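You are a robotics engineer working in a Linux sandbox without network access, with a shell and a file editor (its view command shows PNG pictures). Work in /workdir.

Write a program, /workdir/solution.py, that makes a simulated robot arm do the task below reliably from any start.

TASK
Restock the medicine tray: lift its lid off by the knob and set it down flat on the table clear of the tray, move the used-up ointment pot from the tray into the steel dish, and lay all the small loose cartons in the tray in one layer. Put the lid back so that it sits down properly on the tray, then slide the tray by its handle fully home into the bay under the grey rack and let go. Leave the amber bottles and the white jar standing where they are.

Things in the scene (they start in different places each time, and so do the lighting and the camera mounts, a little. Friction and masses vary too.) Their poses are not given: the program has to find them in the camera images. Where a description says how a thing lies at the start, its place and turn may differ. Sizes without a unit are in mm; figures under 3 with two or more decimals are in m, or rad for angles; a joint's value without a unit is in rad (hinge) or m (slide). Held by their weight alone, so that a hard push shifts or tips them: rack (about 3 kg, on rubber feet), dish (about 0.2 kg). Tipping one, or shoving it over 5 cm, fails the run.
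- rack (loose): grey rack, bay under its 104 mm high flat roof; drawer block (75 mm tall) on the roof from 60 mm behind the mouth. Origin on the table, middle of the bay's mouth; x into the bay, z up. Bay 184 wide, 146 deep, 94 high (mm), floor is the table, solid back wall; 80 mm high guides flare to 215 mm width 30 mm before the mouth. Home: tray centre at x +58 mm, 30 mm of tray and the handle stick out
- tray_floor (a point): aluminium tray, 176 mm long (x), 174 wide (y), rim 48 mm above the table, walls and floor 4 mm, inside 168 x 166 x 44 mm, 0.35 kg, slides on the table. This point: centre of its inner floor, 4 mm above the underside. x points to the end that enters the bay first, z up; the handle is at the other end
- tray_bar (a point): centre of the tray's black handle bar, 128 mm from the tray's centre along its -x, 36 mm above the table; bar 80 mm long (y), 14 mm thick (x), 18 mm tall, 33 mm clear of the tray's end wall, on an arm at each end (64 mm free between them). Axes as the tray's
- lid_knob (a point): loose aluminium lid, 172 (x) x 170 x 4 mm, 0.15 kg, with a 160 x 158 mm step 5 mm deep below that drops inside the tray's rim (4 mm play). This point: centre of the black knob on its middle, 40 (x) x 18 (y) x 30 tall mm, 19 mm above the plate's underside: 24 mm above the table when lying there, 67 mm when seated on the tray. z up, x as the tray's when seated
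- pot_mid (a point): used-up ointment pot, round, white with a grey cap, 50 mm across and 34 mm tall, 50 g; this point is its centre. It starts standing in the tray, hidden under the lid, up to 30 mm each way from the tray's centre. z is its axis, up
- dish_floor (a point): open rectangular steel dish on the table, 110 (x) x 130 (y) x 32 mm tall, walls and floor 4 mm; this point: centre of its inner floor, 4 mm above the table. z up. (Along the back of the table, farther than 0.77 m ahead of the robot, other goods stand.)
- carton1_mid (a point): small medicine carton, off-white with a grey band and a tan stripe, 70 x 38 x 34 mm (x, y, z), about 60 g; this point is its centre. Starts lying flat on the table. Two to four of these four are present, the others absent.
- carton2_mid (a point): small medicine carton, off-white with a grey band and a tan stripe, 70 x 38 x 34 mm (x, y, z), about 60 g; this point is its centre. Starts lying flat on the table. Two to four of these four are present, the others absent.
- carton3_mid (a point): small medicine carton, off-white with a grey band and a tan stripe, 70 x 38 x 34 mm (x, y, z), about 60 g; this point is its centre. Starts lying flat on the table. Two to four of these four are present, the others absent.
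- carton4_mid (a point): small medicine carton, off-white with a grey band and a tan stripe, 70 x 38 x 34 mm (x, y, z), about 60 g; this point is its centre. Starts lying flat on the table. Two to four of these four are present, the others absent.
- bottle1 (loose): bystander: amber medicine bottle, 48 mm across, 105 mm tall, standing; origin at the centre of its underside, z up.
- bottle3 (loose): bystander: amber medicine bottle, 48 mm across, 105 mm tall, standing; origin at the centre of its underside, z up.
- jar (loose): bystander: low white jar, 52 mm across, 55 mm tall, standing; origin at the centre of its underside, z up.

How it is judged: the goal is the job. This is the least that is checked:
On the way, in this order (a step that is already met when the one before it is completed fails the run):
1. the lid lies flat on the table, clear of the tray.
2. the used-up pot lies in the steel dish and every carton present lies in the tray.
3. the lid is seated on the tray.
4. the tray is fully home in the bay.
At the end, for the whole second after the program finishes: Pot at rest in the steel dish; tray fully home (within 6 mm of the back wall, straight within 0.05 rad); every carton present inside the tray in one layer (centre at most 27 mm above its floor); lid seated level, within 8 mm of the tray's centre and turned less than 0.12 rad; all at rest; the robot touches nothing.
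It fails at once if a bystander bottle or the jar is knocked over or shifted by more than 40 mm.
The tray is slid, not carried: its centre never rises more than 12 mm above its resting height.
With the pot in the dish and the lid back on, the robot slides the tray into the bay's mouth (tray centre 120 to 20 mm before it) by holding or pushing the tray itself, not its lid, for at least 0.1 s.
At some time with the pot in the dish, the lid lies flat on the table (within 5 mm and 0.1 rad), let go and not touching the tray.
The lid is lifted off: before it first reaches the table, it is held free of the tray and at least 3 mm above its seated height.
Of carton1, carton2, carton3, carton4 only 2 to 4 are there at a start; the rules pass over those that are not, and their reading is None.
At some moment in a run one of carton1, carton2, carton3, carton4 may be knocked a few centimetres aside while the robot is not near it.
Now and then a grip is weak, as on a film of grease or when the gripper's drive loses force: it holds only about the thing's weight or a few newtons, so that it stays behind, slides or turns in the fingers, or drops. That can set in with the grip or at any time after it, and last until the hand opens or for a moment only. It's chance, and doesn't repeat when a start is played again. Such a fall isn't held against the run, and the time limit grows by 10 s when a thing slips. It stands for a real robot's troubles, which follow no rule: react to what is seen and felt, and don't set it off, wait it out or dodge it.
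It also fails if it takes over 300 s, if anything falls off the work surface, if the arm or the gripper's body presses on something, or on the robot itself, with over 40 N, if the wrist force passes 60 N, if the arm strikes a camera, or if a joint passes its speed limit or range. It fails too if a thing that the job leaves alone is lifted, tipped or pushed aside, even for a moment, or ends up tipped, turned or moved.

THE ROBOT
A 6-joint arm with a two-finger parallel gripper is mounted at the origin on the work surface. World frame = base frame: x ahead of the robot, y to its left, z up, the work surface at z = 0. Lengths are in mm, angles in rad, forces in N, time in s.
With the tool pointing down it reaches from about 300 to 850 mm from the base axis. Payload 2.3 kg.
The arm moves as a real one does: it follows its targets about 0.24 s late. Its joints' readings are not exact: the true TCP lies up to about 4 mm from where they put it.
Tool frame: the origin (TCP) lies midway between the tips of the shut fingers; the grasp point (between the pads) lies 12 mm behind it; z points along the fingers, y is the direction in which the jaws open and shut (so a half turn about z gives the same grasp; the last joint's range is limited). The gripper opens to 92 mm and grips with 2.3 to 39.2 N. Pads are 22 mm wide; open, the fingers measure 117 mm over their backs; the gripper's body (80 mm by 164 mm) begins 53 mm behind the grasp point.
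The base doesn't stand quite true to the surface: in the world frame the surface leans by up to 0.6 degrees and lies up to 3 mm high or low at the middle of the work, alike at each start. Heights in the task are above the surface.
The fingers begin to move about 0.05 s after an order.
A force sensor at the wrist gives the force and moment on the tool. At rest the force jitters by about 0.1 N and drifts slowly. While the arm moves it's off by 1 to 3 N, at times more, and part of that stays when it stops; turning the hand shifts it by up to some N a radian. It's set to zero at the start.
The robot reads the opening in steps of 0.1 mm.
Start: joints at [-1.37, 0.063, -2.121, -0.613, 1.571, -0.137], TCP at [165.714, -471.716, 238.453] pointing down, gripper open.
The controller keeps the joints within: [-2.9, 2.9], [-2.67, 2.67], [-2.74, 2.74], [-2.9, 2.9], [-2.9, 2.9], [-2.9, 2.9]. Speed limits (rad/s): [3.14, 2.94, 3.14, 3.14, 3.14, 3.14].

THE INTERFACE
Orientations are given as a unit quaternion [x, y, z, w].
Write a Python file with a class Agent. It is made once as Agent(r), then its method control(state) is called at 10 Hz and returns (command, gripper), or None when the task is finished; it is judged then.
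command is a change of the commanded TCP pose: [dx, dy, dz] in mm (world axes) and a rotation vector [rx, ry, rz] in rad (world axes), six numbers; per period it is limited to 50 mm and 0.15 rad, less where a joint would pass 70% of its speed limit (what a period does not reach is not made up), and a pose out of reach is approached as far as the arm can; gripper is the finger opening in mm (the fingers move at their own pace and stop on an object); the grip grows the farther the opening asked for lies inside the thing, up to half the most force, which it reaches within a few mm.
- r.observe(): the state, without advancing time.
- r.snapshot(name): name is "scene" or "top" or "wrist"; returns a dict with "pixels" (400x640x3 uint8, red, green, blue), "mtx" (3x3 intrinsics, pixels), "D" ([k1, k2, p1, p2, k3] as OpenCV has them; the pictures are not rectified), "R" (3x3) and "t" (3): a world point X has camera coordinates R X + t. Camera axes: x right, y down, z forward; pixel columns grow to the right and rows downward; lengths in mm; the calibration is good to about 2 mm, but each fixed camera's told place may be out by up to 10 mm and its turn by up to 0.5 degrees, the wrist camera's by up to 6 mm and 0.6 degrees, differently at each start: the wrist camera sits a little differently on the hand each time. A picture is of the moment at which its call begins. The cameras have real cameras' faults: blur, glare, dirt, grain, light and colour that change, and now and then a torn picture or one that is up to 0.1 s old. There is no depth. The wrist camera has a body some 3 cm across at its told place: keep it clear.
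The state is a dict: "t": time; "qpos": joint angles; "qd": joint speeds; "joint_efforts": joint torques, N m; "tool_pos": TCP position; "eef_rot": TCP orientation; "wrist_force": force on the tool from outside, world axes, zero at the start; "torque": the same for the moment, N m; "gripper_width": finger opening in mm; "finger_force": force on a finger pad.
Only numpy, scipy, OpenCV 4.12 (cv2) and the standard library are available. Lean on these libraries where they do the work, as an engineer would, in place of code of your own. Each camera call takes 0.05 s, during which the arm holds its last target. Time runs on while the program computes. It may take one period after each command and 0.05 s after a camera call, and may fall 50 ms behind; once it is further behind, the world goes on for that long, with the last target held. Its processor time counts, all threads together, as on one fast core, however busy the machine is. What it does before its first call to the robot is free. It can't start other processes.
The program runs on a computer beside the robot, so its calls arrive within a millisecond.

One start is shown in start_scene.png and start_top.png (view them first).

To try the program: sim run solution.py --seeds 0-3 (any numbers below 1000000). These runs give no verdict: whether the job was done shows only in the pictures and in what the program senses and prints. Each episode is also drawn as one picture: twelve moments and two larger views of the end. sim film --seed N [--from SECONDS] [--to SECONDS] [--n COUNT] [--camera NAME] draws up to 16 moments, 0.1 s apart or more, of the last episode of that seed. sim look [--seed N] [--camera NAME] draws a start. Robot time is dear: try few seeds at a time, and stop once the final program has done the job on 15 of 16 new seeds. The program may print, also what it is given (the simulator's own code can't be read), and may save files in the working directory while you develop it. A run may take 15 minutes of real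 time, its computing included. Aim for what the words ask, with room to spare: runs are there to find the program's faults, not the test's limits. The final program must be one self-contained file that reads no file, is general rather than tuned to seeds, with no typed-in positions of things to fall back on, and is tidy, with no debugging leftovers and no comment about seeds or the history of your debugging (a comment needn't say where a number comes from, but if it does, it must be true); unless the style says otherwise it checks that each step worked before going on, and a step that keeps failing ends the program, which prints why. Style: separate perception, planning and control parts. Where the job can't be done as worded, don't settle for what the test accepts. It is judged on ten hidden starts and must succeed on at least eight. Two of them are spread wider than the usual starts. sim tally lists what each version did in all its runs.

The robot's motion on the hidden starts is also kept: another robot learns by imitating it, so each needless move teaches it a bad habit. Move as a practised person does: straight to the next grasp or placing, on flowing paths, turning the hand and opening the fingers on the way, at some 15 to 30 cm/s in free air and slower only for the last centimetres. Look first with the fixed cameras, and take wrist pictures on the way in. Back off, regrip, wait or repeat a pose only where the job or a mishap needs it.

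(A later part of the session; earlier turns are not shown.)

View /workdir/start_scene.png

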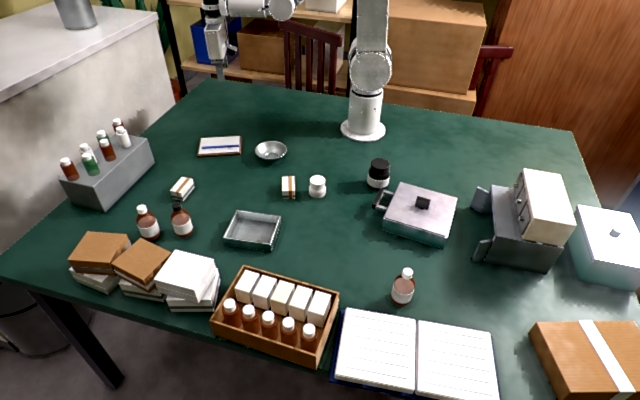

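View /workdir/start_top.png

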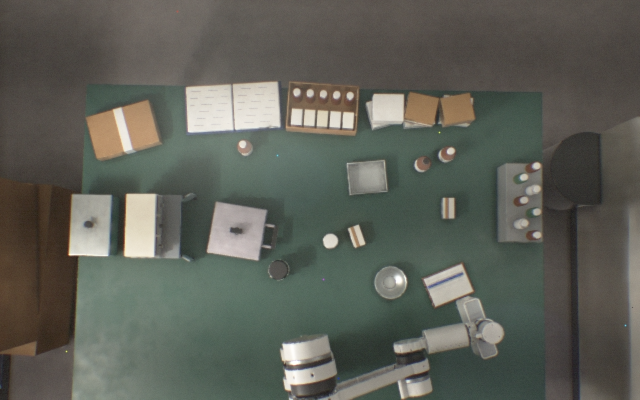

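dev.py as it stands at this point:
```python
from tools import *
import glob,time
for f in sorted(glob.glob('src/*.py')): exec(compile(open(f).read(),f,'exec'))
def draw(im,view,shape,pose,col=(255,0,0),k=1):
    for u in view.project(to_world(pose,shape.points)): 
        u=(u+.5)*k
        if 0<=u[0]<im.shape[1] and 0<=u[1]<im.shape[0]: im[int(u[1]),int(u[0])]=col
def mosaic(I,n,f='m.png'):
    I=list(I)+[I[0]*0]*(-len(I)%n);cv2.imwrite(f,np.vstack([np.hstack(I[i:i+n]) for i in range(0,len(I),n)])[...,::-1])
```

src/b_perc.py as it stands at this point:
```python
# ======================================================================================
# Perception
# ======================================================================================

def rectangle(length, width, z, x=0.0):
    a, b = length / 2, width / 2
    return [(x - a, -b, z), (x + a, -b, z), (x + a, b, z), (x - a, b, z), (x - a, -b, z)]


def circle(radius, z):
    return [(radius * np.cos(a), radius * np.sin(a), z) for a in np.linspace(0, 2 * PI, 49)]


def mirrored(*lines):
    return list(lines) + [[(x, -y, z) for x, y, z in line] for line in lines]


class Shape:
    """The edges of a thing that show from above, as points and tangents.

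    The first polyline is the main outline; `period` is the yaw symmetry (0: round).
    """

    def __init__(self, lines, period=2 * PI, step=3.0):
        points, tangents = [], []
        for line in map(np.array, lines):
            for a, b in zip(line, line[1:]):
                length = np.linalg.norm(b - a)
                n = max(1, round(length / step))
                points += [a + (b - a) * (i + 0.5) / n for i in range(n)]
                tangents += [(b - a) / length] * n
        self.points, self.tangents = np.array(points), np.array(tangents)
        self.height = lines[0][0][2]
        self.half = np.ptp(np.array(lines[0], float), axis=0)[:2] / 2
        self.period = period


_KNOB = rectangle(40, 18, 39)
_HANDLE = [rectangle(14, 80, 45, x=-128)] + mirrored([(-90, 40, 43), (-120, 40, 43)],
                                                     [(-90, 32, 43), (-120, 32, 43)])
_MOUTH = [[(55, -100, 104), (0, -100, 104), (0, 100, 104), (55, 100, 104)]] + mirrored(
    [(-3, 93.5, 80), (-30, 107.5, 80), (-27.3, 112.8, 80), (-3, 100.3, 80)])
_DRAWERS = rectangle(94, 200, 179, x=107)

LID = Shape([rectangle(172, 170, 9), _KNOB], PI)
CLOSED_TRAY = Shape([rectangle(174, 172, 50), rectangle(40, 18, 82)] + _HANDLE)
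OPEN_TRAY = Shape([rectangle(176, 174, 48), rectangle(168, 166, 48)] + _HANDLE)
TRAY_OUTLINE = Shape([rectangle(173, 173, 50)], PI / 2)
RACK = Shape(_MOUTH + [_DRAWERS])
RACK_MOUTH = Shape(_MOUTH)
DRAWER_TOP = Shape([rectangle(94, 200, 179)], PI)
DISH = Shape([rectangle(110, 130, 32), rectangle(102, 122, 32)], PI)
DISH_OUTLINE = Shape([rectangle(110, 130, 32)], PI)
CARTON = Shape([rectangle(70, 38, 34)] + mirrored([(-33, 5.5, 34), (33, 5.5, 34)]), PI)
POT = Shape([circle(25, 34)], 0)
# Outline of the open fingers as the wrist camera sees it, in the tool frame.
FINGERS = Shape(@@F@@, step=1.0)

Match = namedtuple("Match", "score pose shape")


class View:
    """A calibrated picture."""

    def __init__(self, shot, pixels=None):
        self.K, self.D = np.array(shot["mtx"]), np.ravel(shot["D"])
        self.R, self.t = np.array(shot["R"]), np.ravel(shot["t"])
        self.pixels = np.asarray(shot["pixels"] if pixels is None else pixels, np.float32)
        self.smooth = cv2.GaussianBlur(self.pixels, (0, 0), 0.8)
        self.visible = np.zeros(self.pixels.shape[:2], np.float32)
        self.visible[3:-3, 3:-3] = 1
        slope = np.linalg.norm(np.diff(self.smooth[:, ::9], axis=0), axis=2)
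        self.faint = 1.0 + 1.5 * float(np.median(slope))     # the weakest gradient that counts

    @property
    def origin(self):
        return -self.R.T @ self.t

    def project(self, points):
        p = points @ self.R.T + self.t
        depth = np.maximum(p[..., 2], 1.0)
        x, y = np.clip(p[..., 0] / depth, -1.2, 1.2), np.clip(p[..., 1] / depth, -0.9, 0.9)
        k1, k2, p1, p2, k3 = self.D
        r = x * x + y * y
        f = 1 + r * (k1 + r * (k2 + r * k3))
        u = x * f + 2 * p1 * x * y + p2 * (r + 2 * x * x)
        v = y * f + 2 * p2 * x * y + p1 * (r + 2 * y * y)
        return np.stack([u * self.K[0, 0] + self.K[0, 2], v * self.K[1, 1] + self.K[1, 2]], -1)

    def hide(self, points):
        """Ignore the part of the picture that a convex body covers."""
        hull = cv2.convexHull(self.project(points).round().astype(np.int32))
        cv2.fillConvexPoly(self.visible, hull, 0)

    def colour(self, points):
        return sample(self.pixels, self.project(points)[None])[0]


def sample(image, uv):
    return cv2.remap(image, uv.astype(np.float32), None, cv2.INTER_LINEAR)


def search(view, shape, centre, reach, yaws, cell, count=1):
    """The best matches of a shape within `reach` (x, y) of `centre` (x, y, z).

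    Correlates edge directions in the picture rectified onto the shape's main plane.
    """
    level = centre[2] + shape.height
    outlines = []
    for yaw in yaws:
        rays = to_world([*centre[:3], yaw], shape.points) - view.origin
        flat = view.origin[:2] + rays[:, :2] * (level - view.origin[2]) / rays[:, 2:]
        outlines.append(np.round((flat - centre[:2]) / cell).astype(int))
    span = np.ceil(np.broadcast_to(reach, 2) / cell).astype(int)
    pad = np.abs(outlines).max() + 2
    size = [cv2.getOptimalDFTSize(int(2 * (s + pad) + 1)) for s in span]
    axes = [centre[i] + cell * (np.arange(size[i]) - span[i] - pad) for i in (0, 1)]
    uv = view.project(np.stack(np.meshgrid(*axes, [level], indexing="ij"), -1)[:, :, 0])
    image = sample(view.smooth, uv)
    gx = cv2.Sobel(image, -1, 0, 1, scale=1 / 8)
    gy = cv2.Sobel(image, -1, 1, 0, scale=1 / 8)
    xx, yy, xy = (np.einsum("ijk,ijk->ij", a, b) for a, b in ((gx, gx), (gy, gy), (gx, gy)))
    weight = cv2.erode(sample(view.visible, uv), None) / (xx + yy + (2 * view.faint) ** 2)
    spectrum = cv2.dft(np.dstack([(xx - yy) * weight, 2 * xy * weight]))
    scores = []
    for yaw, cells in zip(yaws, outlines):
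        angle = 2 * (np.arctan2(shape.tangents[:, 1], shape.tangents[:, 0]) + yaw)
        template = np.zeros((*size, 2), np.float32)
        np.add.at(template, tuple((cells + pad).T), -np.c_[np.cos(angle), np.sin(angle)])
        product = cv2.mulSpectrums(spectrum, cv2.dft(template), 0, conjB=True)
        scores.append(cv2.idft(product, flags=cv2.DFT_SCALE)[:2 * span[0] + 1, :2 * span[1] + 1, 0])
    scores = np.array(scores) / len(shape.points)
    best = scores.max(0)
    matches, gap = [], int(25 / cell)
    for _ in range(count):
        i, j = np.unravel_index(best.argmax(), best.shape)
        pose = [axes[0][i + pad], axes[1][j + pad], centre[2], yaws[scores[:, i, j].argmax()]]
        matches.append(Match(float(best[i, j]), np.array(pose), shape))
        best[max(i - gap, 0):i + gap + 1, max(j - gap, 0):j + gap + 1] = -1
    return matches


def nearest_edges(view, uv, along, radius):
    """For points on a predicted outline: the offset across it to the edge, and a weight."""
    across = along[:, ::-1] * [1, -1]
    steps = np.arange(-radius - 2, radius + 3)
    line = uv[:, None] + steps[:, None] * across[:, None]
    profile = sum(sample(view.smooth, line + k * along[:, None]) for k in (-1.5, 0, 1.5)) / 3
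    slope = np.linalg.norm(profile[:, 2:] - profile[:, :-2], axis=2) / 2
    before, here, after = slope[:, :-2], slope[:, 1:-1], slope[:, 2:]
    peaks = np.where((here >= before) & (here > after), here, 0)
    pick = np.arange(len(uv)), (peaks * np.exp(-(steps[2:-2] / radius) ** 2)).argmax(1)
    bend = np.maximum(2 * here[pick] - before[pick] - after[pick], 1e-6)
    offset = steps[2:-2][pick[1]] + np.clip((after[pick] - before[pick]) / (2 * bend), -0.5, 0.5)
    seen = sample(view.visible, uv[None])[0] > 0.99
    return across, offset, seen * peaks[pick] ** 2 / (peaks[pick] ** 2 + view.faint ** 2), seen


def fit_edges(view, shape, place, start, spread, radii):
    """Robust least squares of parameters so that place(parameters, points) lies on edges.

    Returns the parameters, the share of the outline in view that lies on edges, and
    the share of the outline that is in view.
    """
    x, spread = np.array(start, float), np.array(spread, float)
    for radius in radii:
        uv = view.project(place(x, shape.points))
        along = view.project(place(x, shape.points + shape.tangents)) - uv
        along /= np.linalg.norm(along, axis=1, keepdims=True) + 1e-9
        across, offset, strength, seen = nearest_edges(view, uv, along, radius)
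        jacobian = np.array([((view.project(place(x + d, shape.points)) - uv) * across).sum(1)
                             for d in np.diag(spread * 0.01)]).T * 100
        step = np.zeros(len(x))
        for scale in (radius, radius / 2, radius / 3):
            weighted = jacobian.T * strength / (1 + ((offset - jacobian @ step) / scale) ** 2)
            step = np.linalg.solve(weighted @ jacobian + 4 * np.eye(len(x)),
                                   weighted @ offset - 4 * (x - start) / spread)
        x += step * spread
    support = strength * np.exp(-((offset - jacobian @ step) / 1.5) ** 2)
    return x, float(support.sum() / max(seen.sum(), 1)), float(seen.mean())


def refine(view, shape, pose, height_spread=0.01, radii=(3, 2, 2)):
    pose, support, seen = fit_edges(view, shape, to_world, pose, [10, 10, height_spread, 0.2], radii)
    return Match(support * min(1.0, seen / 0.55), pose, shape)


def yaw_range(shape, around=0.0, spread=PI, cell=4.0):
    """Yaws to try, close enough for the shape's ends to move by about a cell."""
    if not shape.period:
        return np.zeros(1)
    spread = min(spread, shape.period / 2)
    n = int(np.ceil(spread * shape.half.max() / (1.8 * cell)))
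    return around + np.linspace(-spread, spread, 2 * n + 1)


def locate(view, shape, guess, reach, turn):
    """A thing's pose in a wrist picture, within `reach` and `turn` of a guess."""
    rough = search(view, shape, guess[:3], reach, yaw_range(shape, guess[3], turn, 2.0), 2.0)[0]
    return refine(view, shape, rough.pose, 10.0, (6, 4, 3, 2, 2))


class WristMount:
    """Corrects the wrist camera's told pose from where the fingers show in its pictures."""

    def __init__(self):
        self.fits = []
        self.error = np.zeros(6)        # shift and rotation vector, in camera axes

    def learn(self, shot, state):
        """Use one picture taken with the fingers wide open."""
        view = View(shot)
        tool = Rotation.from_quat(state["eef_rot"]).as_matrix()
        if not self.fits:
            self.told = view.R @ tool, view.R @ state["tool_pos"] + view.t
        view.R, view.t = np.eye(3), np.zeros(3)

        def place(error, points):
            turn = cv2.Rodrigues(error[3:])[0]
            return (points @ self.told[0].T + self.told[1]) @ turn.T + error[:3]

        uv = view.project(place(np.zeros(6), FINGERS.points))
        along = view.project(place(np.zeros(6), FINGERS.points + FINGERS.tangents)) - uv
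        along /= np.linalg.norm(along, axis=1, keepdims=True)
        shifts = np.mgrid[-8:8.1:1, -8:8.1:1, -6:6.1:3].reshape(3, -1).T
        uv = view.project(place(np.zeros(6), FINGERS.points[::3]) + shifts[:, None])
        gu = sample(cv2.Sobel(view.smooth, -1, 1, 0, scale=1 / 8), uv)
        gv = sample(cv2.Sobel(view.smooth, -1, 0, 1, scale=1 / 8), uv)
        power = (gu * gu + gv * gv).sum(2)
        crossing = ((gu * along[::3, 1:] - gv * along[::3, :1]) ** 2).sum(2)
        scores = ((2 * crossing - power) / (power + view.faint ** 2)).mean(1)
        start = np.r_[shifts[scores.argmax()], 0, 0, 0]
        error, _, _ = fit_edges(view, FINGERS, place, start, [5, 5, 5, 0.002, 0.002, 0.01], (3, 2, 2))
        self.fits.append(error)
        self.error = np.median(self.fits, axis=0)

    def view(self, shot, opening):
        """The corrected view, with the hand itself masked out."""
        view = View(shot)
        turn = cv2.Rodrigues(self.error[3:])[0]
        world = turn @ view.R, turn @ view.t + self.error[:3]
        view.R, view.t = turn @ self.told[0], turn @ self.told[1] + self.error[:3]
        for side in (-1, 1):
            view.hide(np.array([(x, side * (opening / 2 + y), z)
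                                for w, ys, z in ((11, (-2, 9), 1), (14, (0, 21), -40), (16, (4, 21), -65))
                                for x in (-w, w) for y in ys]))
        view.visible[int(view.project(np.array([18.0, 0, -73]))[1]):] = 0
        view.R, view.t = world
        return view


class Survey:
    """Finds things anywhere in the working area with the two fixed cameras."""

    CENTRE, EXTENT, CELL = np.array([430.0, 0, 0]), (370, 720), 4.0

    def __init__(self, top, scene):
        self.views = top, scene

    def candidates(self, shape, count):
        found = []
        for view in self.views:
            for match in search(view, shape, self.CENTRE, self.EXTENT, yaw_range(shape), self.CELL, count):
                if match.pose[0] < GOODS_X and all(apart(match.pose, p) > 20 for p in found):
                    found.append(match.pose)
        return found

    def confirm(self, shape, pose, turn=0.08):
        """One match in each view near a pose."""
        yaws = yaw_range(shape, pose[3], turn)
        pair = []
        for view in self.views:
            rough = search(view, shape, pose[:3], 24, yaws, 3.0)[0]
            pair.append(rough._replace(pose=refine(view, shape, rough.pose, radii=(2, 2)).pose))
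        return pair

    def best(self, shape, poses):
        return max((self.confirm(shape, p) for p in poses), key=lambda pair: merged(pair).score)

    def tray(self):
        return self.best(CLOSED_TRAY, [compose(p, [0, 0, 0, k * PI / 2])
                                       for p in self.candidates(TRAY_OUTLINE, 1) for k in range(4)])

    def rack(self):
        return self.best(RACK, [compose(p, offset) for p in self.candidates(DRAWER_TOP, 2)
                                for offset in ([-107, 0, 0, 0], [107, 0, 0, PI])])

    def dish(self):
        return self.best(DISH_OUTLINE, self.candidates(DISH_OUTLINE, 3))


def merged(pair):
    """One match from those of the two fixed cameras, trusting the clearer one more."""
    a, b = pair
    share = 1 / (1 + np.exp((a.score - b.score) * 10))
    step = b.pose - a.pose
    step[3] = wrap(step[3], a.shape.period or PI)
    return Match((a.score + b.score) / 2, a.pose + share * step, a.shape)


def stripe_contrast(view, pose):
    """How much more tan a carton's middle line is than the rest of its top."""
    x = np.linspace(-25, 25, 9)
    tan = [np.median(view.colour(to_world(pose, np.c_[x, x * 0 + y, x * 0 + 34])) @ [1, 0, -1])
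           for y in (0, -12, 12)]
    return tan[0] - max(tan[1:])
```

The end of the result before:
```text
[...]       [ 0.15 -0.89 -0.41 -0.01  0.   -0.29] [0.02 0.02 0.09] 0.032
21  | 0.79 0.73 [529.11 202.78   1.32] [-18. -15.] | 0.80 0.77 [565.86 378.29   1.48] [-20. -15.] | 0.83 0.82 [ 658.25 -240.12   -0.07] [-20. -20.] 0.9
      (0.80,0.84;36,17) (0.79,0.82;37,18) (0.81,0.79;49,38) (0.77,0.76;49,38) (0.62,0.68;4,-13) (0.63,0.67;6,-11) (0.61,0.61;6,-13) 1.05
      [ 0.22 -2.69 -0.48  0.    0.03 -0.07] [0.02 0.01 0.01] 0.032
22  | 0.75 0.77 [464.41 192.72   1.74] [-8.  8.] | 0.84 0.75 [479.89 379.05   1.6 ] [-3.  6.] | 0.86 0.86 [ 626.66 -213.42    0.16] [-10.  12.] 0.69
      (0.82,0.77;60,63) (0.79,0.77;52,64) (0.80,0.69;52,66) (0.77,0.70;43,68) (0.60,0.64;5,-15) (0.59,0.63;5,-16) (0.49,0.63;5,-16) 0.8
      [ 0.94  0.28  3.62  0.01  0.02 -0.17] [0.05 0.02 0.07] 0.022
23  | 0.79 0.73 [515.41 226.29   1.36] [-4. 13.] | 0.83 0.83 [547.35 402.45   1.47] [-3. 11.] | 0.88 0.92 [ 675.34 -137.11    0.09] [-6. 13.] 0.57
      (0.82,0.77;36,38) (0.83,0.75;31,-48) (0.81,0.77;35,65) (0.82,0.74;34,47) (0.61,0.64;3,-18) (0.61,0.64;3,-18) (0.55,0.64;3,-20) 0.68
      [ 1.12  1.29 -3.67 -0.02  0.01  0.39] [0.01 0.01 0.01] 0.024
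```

```bash
cd /workdir; python3 - <<'E'
s=open('src/b_perc.py').read()
s=s[:s.index('def stripe_contrast')]+'''def stripe_contrast(view, pose):
    """How clearly a tan stripe runs between two pale ones on a supposed carton's top."""
    x = np.linspace(-25, 25, 9)
    middle, left, right = (np.median(view.colour(to_world(pose, np.c_[x, x * 0 + y, x * 0 + 34])), axis=0)
                           for y in (0, -12, 12))
    return min((middle - (left + right) / 2) @ [1, 0, -1], left[2] - middle[2], right[2] - middle[2])


def clutter_mask(view):
    """1 where a picture shows something other than the green table.

    Glare on the table is pale like a thing, but it has no sharp outline: the table
    is grown from its green parts until it meets an edge.
    """
    image = cv2.GaussianBlur(cv2.medianBlur(view.pixels, 3), (0, 0), 0.7)
    green = (image[..., 1] - image[..., 0]) / (image[..., 1] + 25)
    grid = np.stack(np.meshgrid(np.arange(200, GOODS_X, 20), np.arange(-500, 500, 20), [0.0]), -1)
    table = green > 0.5 * np.median(sample(green, view.project(grid[:, :, 0])))
    slope = np.linalg.norm(np.hypot(cv2.Sobel(image, -1, 1, 0), cv2.Sobel(image, -1, 0, 1)), axis=2) / 8
    even = slope < 3.5 + 0.02 * image[..., 1]
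    grown = ndimage.binary_propagation(ndimage.binary_opening(table & even, iterations=2),
                                       mask=ndimage.binary_opening(even))
    free = table | ndimage.binary_dilation(grown)
    return ndimage.binary_opening(~free, iterations=2).astype(np.float32)


'''
s=s.replace('''        return self.best(DISH_OUTLINE, self.candidates(DISH_OUTLINE, 3))
''','''        return self.best(DISH_OUTLINE, self.candidates(DISH_OUTLINE, 3))

    def cartons(self):
        found = []
        for view, least_score, least_stripe in zip(self.views, (0.55, 0.7), (12, 25)):
            for match in search(view, CARTON, self.CENTRE, self.EXTENT, yaw_range(CARTON), self.CELL, 12):
                pose = refine(view, CARTON, match.pose, radii=(2, 2)).pose
                stripe = max(stripe_contrast(view, p) for p in (pose, match.pose))
                if (match.score > least_score and stripe > least_stripe and pose[0] < GOODS_X
                        and all(box_distance(p, CARTON.half, pose[:2]) > 17 for p in found)):
                    found.append(pose)
        return found
''')
open('src/b_perc.py','w').write(s)
E
cat > t2.py <<'E'
from dev import *
N=[3,2,3,2,3,2,3,3,4,4,4,4,3,2,3,2,3,3,2,3,3,2,4,4];I=[]
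for i in range(24):
    d=load(i);S=Survey(*[View(d[n][0],med(d[n])) for n in('top','scene')])
    P=[S.tray(),S.dish()]
    for k,v in enumerate(S.views):
        v.t=v.t+v.R@np.mean([p[k].pose[:3]-merged(p).pose[:3] for p in P],0)
    C=S.cartons();print(i,N[i],len(C),[round(stripe_contrast(S.views[0],p)) for p in C],[(round(m.score,2),round(stripe_contrast(S.views[0],m.pose))) for m in search(S.views[0],CARTON,S.CENTRE,S.EXTENT,yaw_range(CARTON),4,7)])
    X,Y=np.meshgrid(np.arange(850,50,-3.),np.arange(750,-650,-3.),indexing='ij')
    M=[clutter_mask(v) for v in S.views];occ=np.ones(X.shape,bool);H=X*0
    for z in range(0,130,10):
        for v,m in zip(S.views,M): occ&=sample(m,v.project(np.dstack([X,Y,X*0+z])))>.5
        H+=occ*10
    im=np.dstack([sample(M[0],S.views[0].project(np.dstack([X,Y,X*0])))*120,H*1.9,sample(M[1],S.views[1].project(np.dstack([X,Y,X*0])))*120]).astype('u1');I.append(im)
mosaic(I,4)
E
OMP_NUM_THREADS=1 python3 t2.py
```

View /workdir/m.png

```text
0 3 3 [53, 63, 58] [(0.84, -56), (0.8, 63), (0.8, 56), (0.66, -24), (0.64, -31), (0.56, -16), (0.56, -73)]
1 2 3 [44, 50, 10] [(0.79, 42), (0.76, 69), (0.64, -52), (0.64, -58), (0.59, -28), (0.58, -33), (0.56, -30)]
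2 3 3 [38, 38, 41] [(0.81, 37), (0.81, 33), (0.74, 27), (0.61, -29), (0.6, -43), (0.52, -33), (0.52, -48)]
3 2 2 [34, 37] [(0.81, 49), (0.79, 30), (0.65, -52), (0.64, -14), (0.57, -61), (0.56, -58), (0.56, -32)]
4 3 3 [28, 17, 36] [(0.8, 39), (0.79, 9), (0.76, 45), (0.66, -21), (0.65, -34), (0.56, -39), (0.55, -26)]
5 2 2 [31, 31] [(0.78, 33), (0.75, 21), (0.66, -41), (0.64, -43), (0.64, -15), (0.57, -69), (0.56, -70)]
6 3 3 [55, 50, 44] [(0.82, 54), (0.8, 58), (0.77, 51), (0.58, -38), (0.57, -19), (0.55, -7), (0.51, -14)]
7 3 3 [35, 45, 38] [(0.81, 44), (0.8, 51), (0.78, 12), (0.64, -34), (0.64, -9), (0.62, -43), (0.62, -86)]
8 4 4 [30, 17, 27, 21] [(0.8, 35), (0.79, 6), (0.78, 13), (0.75, 15), (0.63, -9), (0.62, -12), (0.54, -14)]
9 4 4 [45, 45, 60, 50] [(0.73, 47), (0.71, 43), (0.7, 43), (0.68, 51), (0.53, -51), (0.53, 2), (0.51, -45)]
10 4 4 [54, 45, 55, 43] [(0.79, 62), (0.79, 47), (0.78, 47), (0.77, 58), (0.64, -38), (0.63, -41), (0.58, -69)]
11 4 4 [35, 43, 47, 21] [(0.72, 36), (0.72, 33), (0.72, 46), (0.68, 28), (0.6, -43), (0.59, -38), (0.54, -30)]
12 3 3 [58, 53, 56] [(0.79, 56), (0.77, 48), (0.77, 69), (0.65, -20), (0.65, -58), (0.64, -48), (0.62, -19)]
13 2 2 [31, 38] [(0.78, 48), (0.73, 33), (0.6, -29), (0.59, -16), (0.56, -12), (0.53, -15), (0.52, -15)]
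14 3 3 [52, 44, 36] [(0.76, 50), (0.74, 36), (0.74, 48), (0.62, -42), (0.61, -15), (0.61, -35), (0.56, -42)]
15 2 2 [26, 39] [(0.84, -68), (0.79, 29), (0.66, -32), (0.64, -40), (0.6, -56), (0.6, -38), (0.57, -1)]
16 3 3 [58, 57, 56] [(0.8, 51), (0.77, 41), (0.73, 57), (0.64, -51), (0.62, -47), (0.61, -39), (0.55, -34)]
17 3 3 [50, 55, 41] [(0.8, 40), (0.8, 38), (0.75, 33), (0.62, -11), (0.62, 5), (0.59, -13), (0.55, -82)]
18 2 2 [41, 52] [(0.77, 50), (0.77, 45), (0.6, -47), (0.6, -7), (0.6, -43), (0.58, -3), (0.58, -61)]
19 3 3 [36, 31, 28] [(0.81, 44), (0.78, 36), (0.76, 7), (0.65, -32), (0.64, -9), (0.59, -11), (0.55, -51)]
20 3 3 [37, 48, 50] [(0.78, 62), (0.78, 58), (0.74, 43), (0.64, -36), (0.63, -26), (0.56, -54), (0.54, -18)]
21 2 2 [52, 32] [(0.79, 63), (0.78, 64), (0.65, -18), (0.63, -34), (0.59, -18), (0.56, -44), (0.55, -12)]
22 4 4 [62, 55, 54, 46] [(0.8, 47), (0.79, 60), (0.79, 10), (0.75, 40), (0.66, -19), (0.61, -27), (0.57, -42)]
23 4 4 [36, 40, 40, 33] [(0.81, 38), (0.79, 35), (0.77, 52), (0.77, 20), (0.63, -17), (0.58, -5), (0.55, -77)]
```

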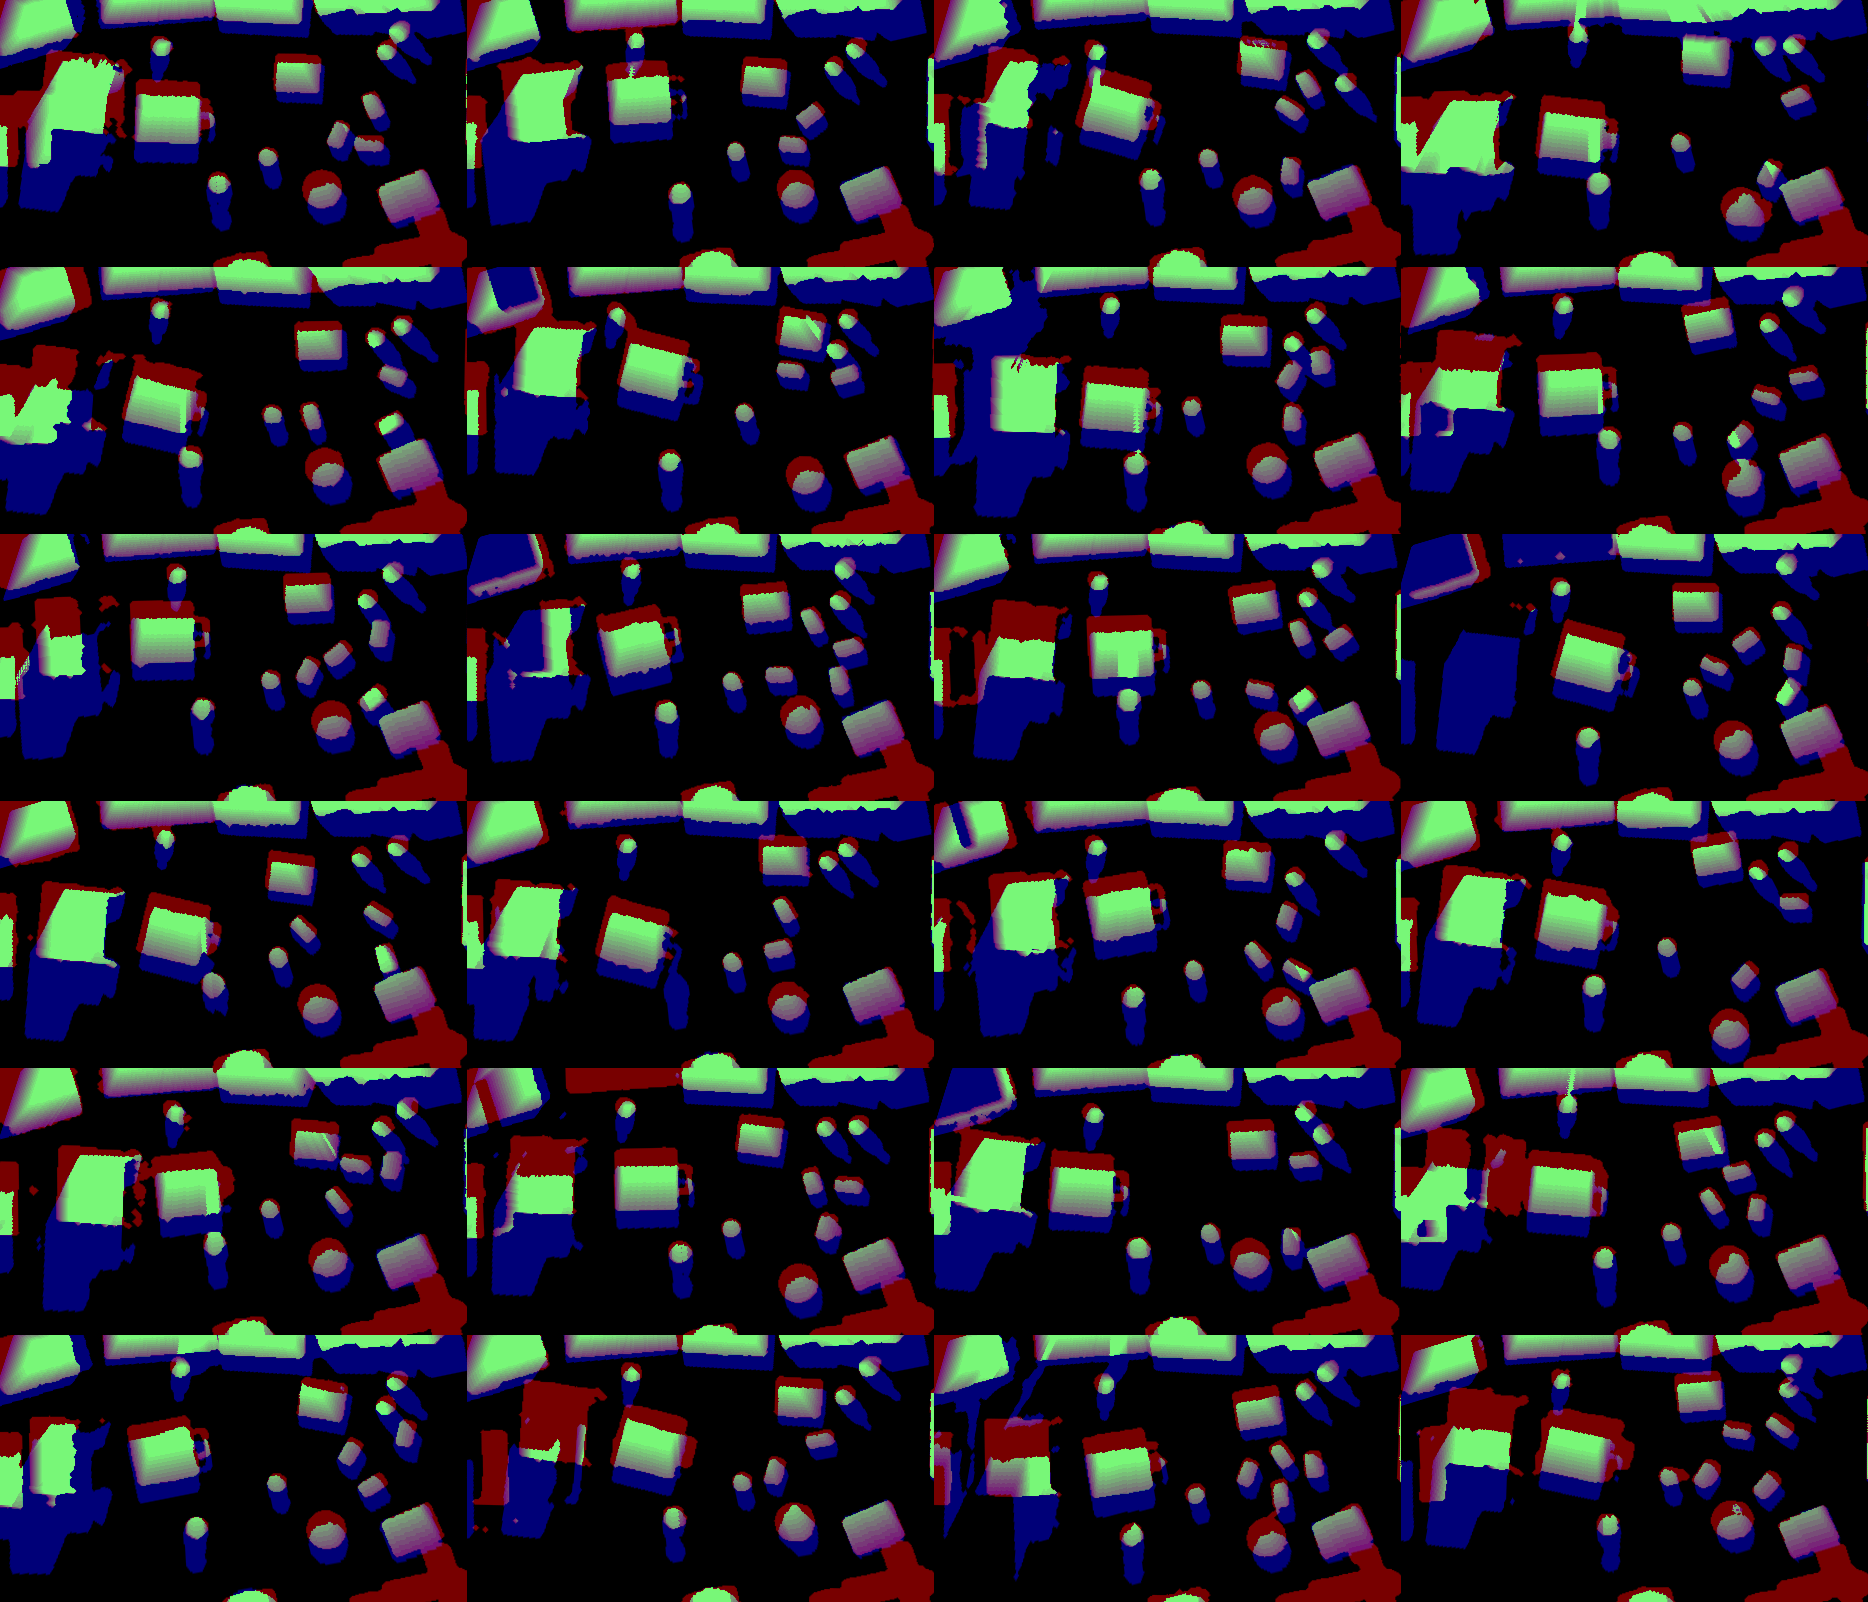

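```bash
cd /workdir; cat > t3.py <<'E'
from dev import *
I=[]
for i in (7,10,14):
    d=load(i);S=Survey(*[View(d[n][0],med(d[n])) for n in('top','scene')])
    P=[S.tray(),S.dish()]
    for k,v in enumerate(S.views):
        v.t=v.t+v.R@np.mean([p[k].pose[:3]-merged(p).pose[:3] for p in P],0)
    F=[]
    for r,z in((24,72),(30,85),(54,30)):
        for m in search(S.views[0],Shape([circle(r,z)],0),S.CENTRE,(330,480),[0],3,{24:4,30:1,54:1}[r]):F.append((r,m))
    for r,m in F:
        v=S.views[1];u=(m.pose[:3]-v.origin);u=np.array([u[1],-u[0],0]);u/=np.linalg.norm(u)
        A,Z=np.meshgrid(np.arange(-70,70,.5),np.arange(150,-40,-.5))
        im=cv2.remap(v.pixels,v.project(m.pose[:3]+A[...,None]*u+Z[...,None]*[0,0,1]).astype('f4'),None,cv2.INTER_CUBIC).clip(0,255);im=(255*(im/255)**.6).astype('u1')
        im[20::40,::4]=(255,0,0);im[::4,20::40]=(255,0,0)
        x,y=m.pose[:2].round();t=ortho(d['top'][0],med(d['top']),m.shape.height,(x-70,x+70),(y-70,y+70),.5);t[20::40,::4]=(255,0,0);t[::4,20::40]=(255,0,0)
        cv2.putText(t,f'{r} {m.score:.2f}',(5,15),0,.5,(255,255,0));I.append(np.vstack([im,t]))
mosaic(I[:12],6)
E
OMP_NUM_THREADS=1 python3 t3.py
cat > t4.py <<'E'
from dev import *
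for i in (0,5,11):
    d=load(i);S=Survey(*[View(d[n][0],med(d[n])) for n in('top','scene')])
    log,p=pickle.load(open(f'data/sv{i}.pkl','rb'));W=WristMount()
    for st,c in p[:6]:W.learn(c,st)
    print(i,np.array(W.fits)[:,:3].T)
    O=[('tray',CLOSED_TRAY,merged(S.tray()).pose),('rack',RACK_MOUTH,merged(S.rack()).pose),('dish',DISH,merged(S.dish()).pose)]+[('c',CARTON,q) for q in S.cartons()]
    for n,sh,g in O:
        print(n,g)
        for k,(st,c) in enumerate(p[:11]):
            t=time.process_time();m=locate(W.view(c,92),sh,g,30,.12)
            if m.score>.4: print('   ',k,round(m.score,2),m.pose,round(time.process_time()-t,3))
E
OMP_NUM_THREADS=1 python3 t4.py
```

View /workdir/m.png

```text
0 [[1.669 1.63  1.947 2.092 2.031 1.938]
 [2.432 2.46  2.467 2.489 2.477 2.623]
 [1.258 1.588 0.398 0.438 0.349 0.389]]
tray [509.85  243.299   0.      1.542]
    4 0.74 [514.454 240.757   4.973   1.539] 0.022
    5 0.71 [514.254 240.418   2.734   1.539] 0.022
    6 0.82 [512.993 238.616   3.857   1.541] 0.021
    7 0.78 [513.168 238.718   2.683   1.539] 0.021
    8 0.51 [513.168 241.048   2.583   1.538] 0.022
    9 0.8 [514.266 243.514   4.627   1.54 ] 0.02
rack [545.914 410.969   0.      1.449]
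    4 0.74 [544.99  402.142   1.177   1.452] 0.017
    5 0.83 [544.877 399.931   1.252   1.451] 0.017
    8 0.62 [555.821 403.268  -2.185   1.449] 0.017
    9 0.68 [553.103 404.832  -0.335   1.441] 0.016
dish [ 627.952 -136.686    0.      -0.038]
    2 0.41 [ 627.023 -153.725   -5.345   -0.098] 0.016
    3 0.59 [ 629.361 -138.652    6.148   -0.033] 0.015
c [ 423.633 -347.878    0.      -1.581]
    0 0.43 [ 403.423 -351.787   -3.707   -1.521] 0.011
    1 0.49 [ 426.331 -352.805   13.64    -1.592] 0.011
    2 0.54 [ 435.776 -348.812   -4.154   -1.586] 0.011
c [ 538.685 -355.482    0.       0.373]
    2 0.52 [ 535.352 -356.053   11.656    0.367] 0.011
c [ 455.954 -254.232    0.      -0.406]
    0 0.5 [ 436.425 -284.829    4.784   -0.383] 0.01
    1 0.55 [ 454.129 -264.726   17.35    -0.406] 0.011
    2 0.48 [ 454.811 -257.469    8.536   -0.407] 0.011
5 [[ 1.622  2.011  1.687  1.539  1.603  1.682]
 [-5.921 -5.904 -6.222 -5.805 -6.187 -6.23 ]
 [ 3.532  2.277  3.322  3.422  2.925  3.294]]
tray [555.684 187.779   0.      1.332]
    4 0.74 [558.172 189.052   5.772   1.334] 0.013
    5 0.62 [557.908 189.551   3.834   1.336] 0.014
    6 0.78 [558.086 188.948   7.23    1.335] 0.014
    7 0.59 [558.729 189.353   2.588   1.334] 0.014
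    9 0.74 [557.592 186.233   2.41    1.333] 0.013
rack [563.365 395.862   0.      1.513]
    4 0.83 [565.669 391.666  10.297   1.528] 0.01
    5 0.77 [568.329 387.433  12.103   1.513] 0.011
    8 0.6 [563.067 396.017   5.494   1.526] 0.011
    9 0.79 [563.877 397.633   0.367   1.521] 0.01
dish [ 660.627 -243.6      0.      -0.18 ]
    1 0.71 [ 663.426 -245.19     6.188   -0.179] 0.011
    3 0.9 [ 663.595 -245.1      6.872   -0.178] 0.012
c [ 525.864 -370.459    0.      -1.335]
    0 0.44 [ 498.63  -387.306   -0.432   -1.328] 0.007
    1 0.65 [ 527.188 -374.293   10.436   -1.319] 0.007
    2 0.62 [ 528.156 -374.285   10.53    -1.333] 0.007
c [ 540.041 -212.249    0.       1.423]
    1 0.65 [ 545.3   -216.43     5.299    1.441] 0.007
    2 0.68 [ 544.971 -217.117    5.404    1.444] 0.007
    3 0.57 [ 568.895 -210.434   13.101    1.437] 0.007
11 [[1.918 1.843 1.705 2.268 2.095 2.049]
 [2.628 2.765 2.608 2.809 2.893 2.359]
 [4.797 4.907 5.507 3.8   3.766 5.33 ]]
tray [483.107 184.889   0.      1.315]
    4 0.88 [496.631 185.872   4.204   1.309] 0.015
    5 0.86 [496.659 186.334   3.534   1.309] 0.015
    6 0.85 [498.621 186.072   2.445   1.309] 0.016
    7 0.54 [497.877 186.129   1.527   1.308] 0.021
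    9 0.8 [497.031 187.208   5.282   1.309] 0.015
    10 0.48 [497.863 187.072   3.856   1.31 ] 0.018
rack [533.232 378.83    0.      1.463]
    4 0.69 [531.181 380.71   -0.323   1.463] 0.013
    5 0.74 [519.748 381.879  -0.56    1.461] 0.013
    8 0.63 [537.327 384.823   3.614   1.459] 0.014
    9 0.76 [537.599 383.084   5.809   1.451] 0.012
dish [ 643.003 -128.05     0.       0.018]
    1 0.82 [ 651.445 -127.125    3.741    0.024] 0.011
    2 0.46 [ 652.28  -126.995    2.282    0.026] 0.012
    3 0.91 [ 653.096 -128.167    5.066    0.02 ] 0.011
c [ 375.201 -396.172    0.      -0.588]
    0 0.64 [ 382.368 -401.741    8.406   -0.583] 0.009
    1 0.74 [ 389.664 -397.386    9.042   -0.589] 0.008
c [ 450.448 -180.718    0.       1.166]
    0 0.46 [ 435.44  -203.052   -0.215    1.179] 0.008
    1 0.63 [ 460.59  -181.278    3.852    1.157] 0.008
    2 0.59 [ 472.439 -186.832    3.984    1.146] 0.008
c [ 476.846 -408.822    0.      -0.152]
    1 0.67 [ 490.236 -409.601    9.722   -0.15 ] 0.007
    2 0.54 [ 492.492 -400.635    6.028   -0.159] 0.01
c [ 528.299 -273.375    0.      -0.952]
    1 0.71 [ 540.79  -277.822    6.166   -0.958] 0.011
    2 0.7 [ 541.578 -278.074    6.675   -0.963] 0.009
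    3 0.42 [ 558.614 -266.721    6.105   -0.97 ] 0.009
```

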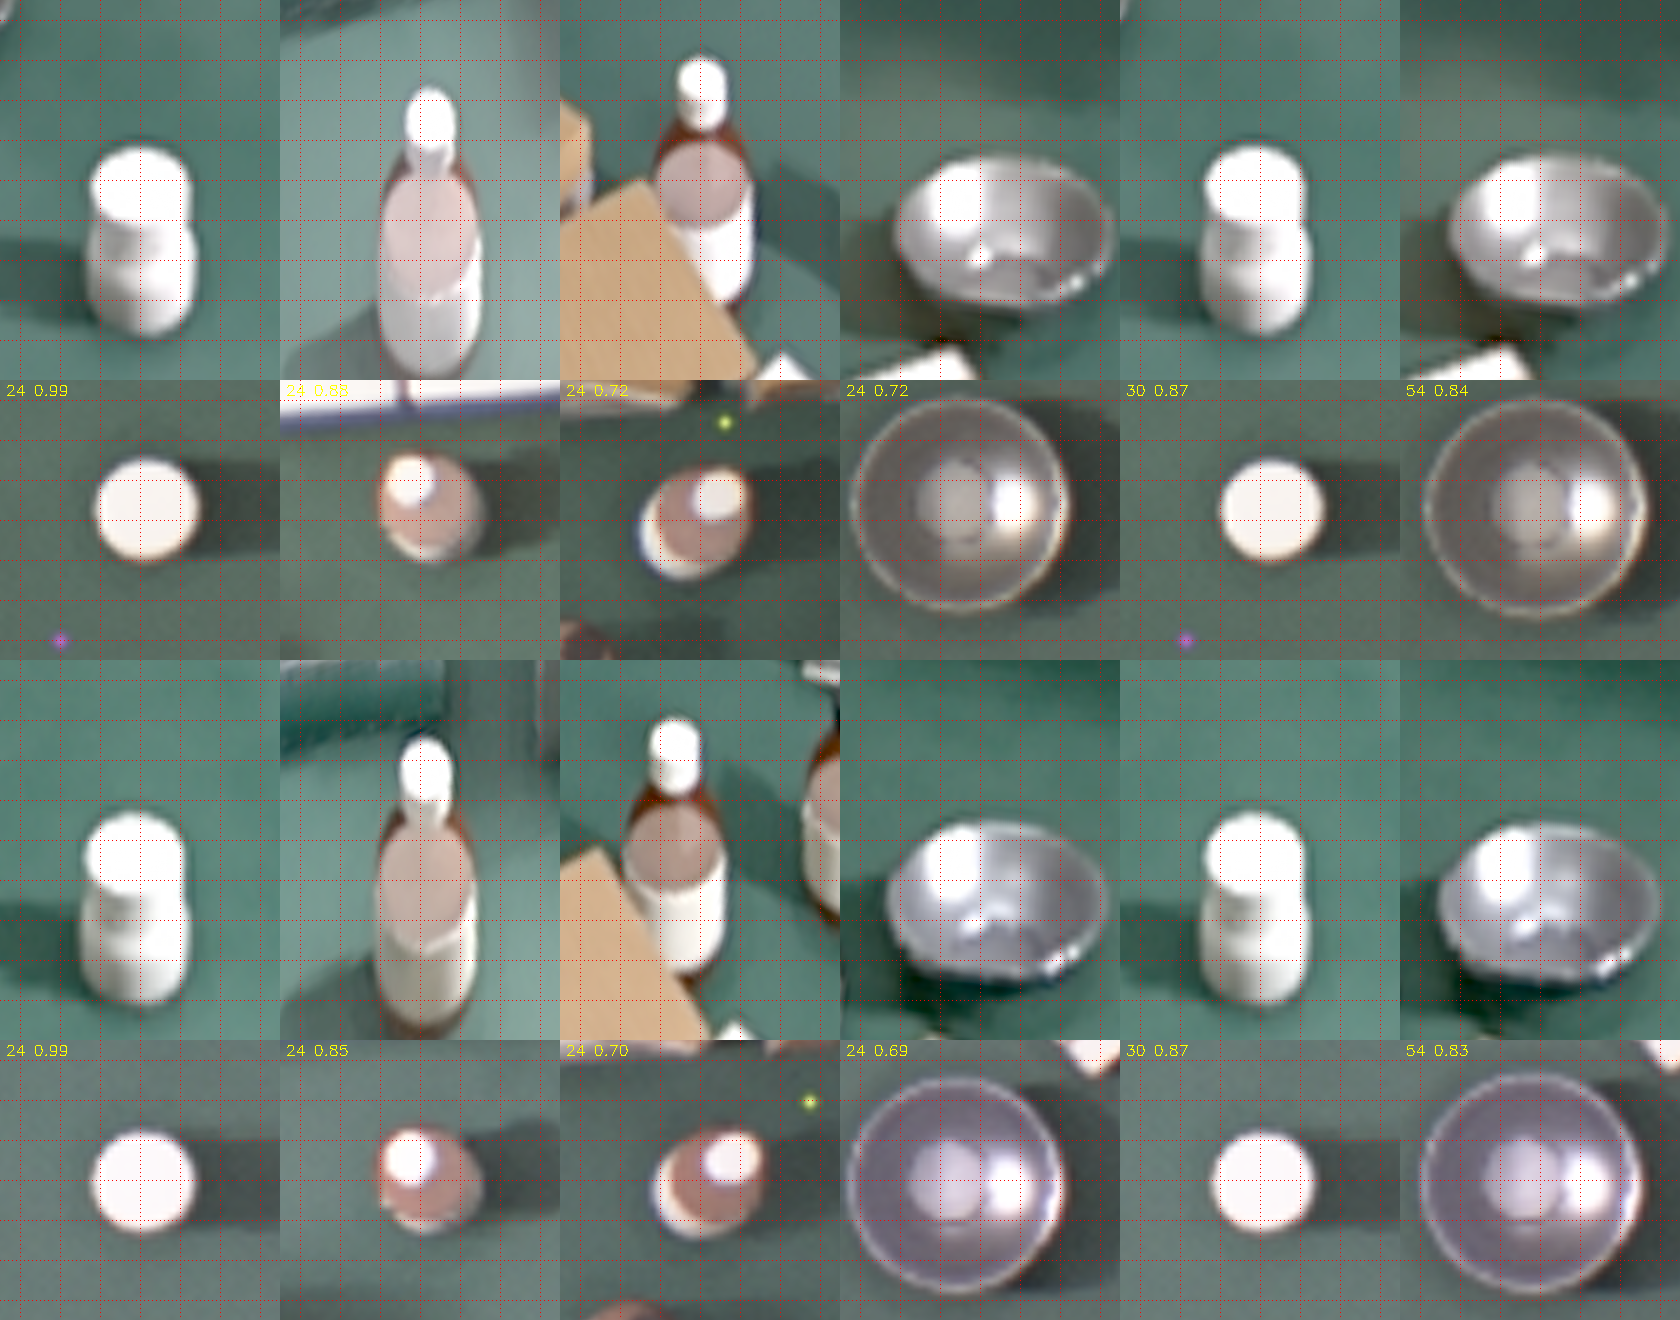

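```bash
cd /workdir; cat > probe2.py <<'E'
import numpy as np
np.set_printoptions(precision=1,suppress=True)
class Agent:
    def __init__(s,r): s.r=r; s.g=s.run()
    def control(s,st):
        s.st=st; return next(s.g,None)
    def go(s,g):
        g=np.array(g,float);a=s.p.copy();n=int(max(np.linalg.norm((g-a)[:3])/22,abs(g-a)[3]/.08))+3
        for i in range(1,n+1):
            u=i/n;q=a+(g-a)*u*u*(3-2*u);d=q-s.p;s.p=q
            yield [*d[:3],0,0,d[3]],0
    def run(s):
        s.p=np.r_[s.st['tool_pos'],-1.233]
        for x,y in [(440,-470),(620,20),(330,330)]:
            yield from s.go((x,y,130,0)); yield from s.go((x,y,16,0))
            for i in range(4): yield [0]*6,0
            f=s.st['wrist_force'][2];L=[]
            while s.st['wrist_force'][2]-f<2.5 and s.p[2]>-15:
                s.p[2]-=1.2; yield [0,0,-1.2,0,0,0],0
                L.append((s.p[2],s.st['tool_pos'][2],s.st['wrist_force'][2]-f))
            for i in range(4):
                d=s.st['tool_pos'][2]-s.p[2] if i==0 else 0; s.p[2]+=d
                yield [0,0,d,0,0,0],0
                L.append((s.p[2],s.st['tool_pos'][2],s.st['wrist_force'][2]-f))
            print(x,y);print(np.array(L[-9:]).T)
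            yield from s.go((x,y,130,0))
E
sim run probe2.py --seeds 0; sim run probe2.py --seeds 5
```

```text
seed 0: ran (19.3 s)
  peaks (forces smoothed over 0.04 s; joint_speed as a share of its limit): {'wrist_N': 48.72, 'joint_speed': 0.3}
  printed:
    440 -470
    [[ 7.6  6.4  5.2  4.   2.8  5.7  5.7  5.7  5.7]
     [10.5  9.3  8.1  6.9  5.7  5.6  5.6  5.7  5.7]
     [-0.2 -0.1 -0.4 -0.1  4.3 29.2 24.5  8.7  7.2]]
    620 20
    [[ 4.   2.8  1.6  0.4 -0.8  2.1  2.1  2.1  2.1]
     [ 6.9  5.7  4.5  3.3  2.1  2.1  2.1  2.2  2.2]
     [ 0.3 -0.1  0.3  0.2  8.8 32.  27.7  5.2  5.5]]
    330 330
    [[ 0.4 -0.8 -2.  -3.2 -4.4 -1.2 -1.2 -1.2 -1.2]
     [ 3.3  2.1  0.9 -0.3 -1.2 -1.3 -1.2 -1.2 -1.2]
     [-0.4 -0.6 -0.4 -0.6 28.  40.  29.5 11.   7.5]]
seed 0 drawn, picture: /workdir/pics/film_28_0.png
1 run
seed 5: ran (19.3 s)
  peaks (forces smoothed over 0.04 s; joint_speed as a share of its limit): {'wrist_N': 48.88, 'joint_speed': 0.3}
  printed:
    440 -470
    [[ 7.6  6.4  5.2  4.   2.8  5.7  5.7  5.7  5.7]
     [10.5  9.3  8.1  6.9  5.7  5.6  5.6  5.7  5.7]
     [ 0.  -0.  -0.3  0.1  4.7 17.8 13.6 11.3  5.7]]
    620 20
    [[ 4.   2.8  1.6  0.4 -0.8  2.2  2.2  2.2  2.2]
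     [ 6.9  5.7  4.5  3.3  2.2  2.   2.1  2.1  2.1]
     [-0.2 -0.5 -0.7 -0.3  8.2 31.3 25.9  9.2  8.1]]
    330 330
    [[ 0.4 -0.8 -2.  -3.2 -4.4 -1.2 -1.2 -1.2 -1.2]
     [ 3.3  2.1  0.9 -0.3 -1.2 -1.3 -1.2 -1.2 -1.2]
     [-0.   0.3 -0.1  0.2 29.2 41.2 31.  12.1  8.6]]
seed 5 drawn, picture: /workdir/pics/film_29_5.png
1 run
```

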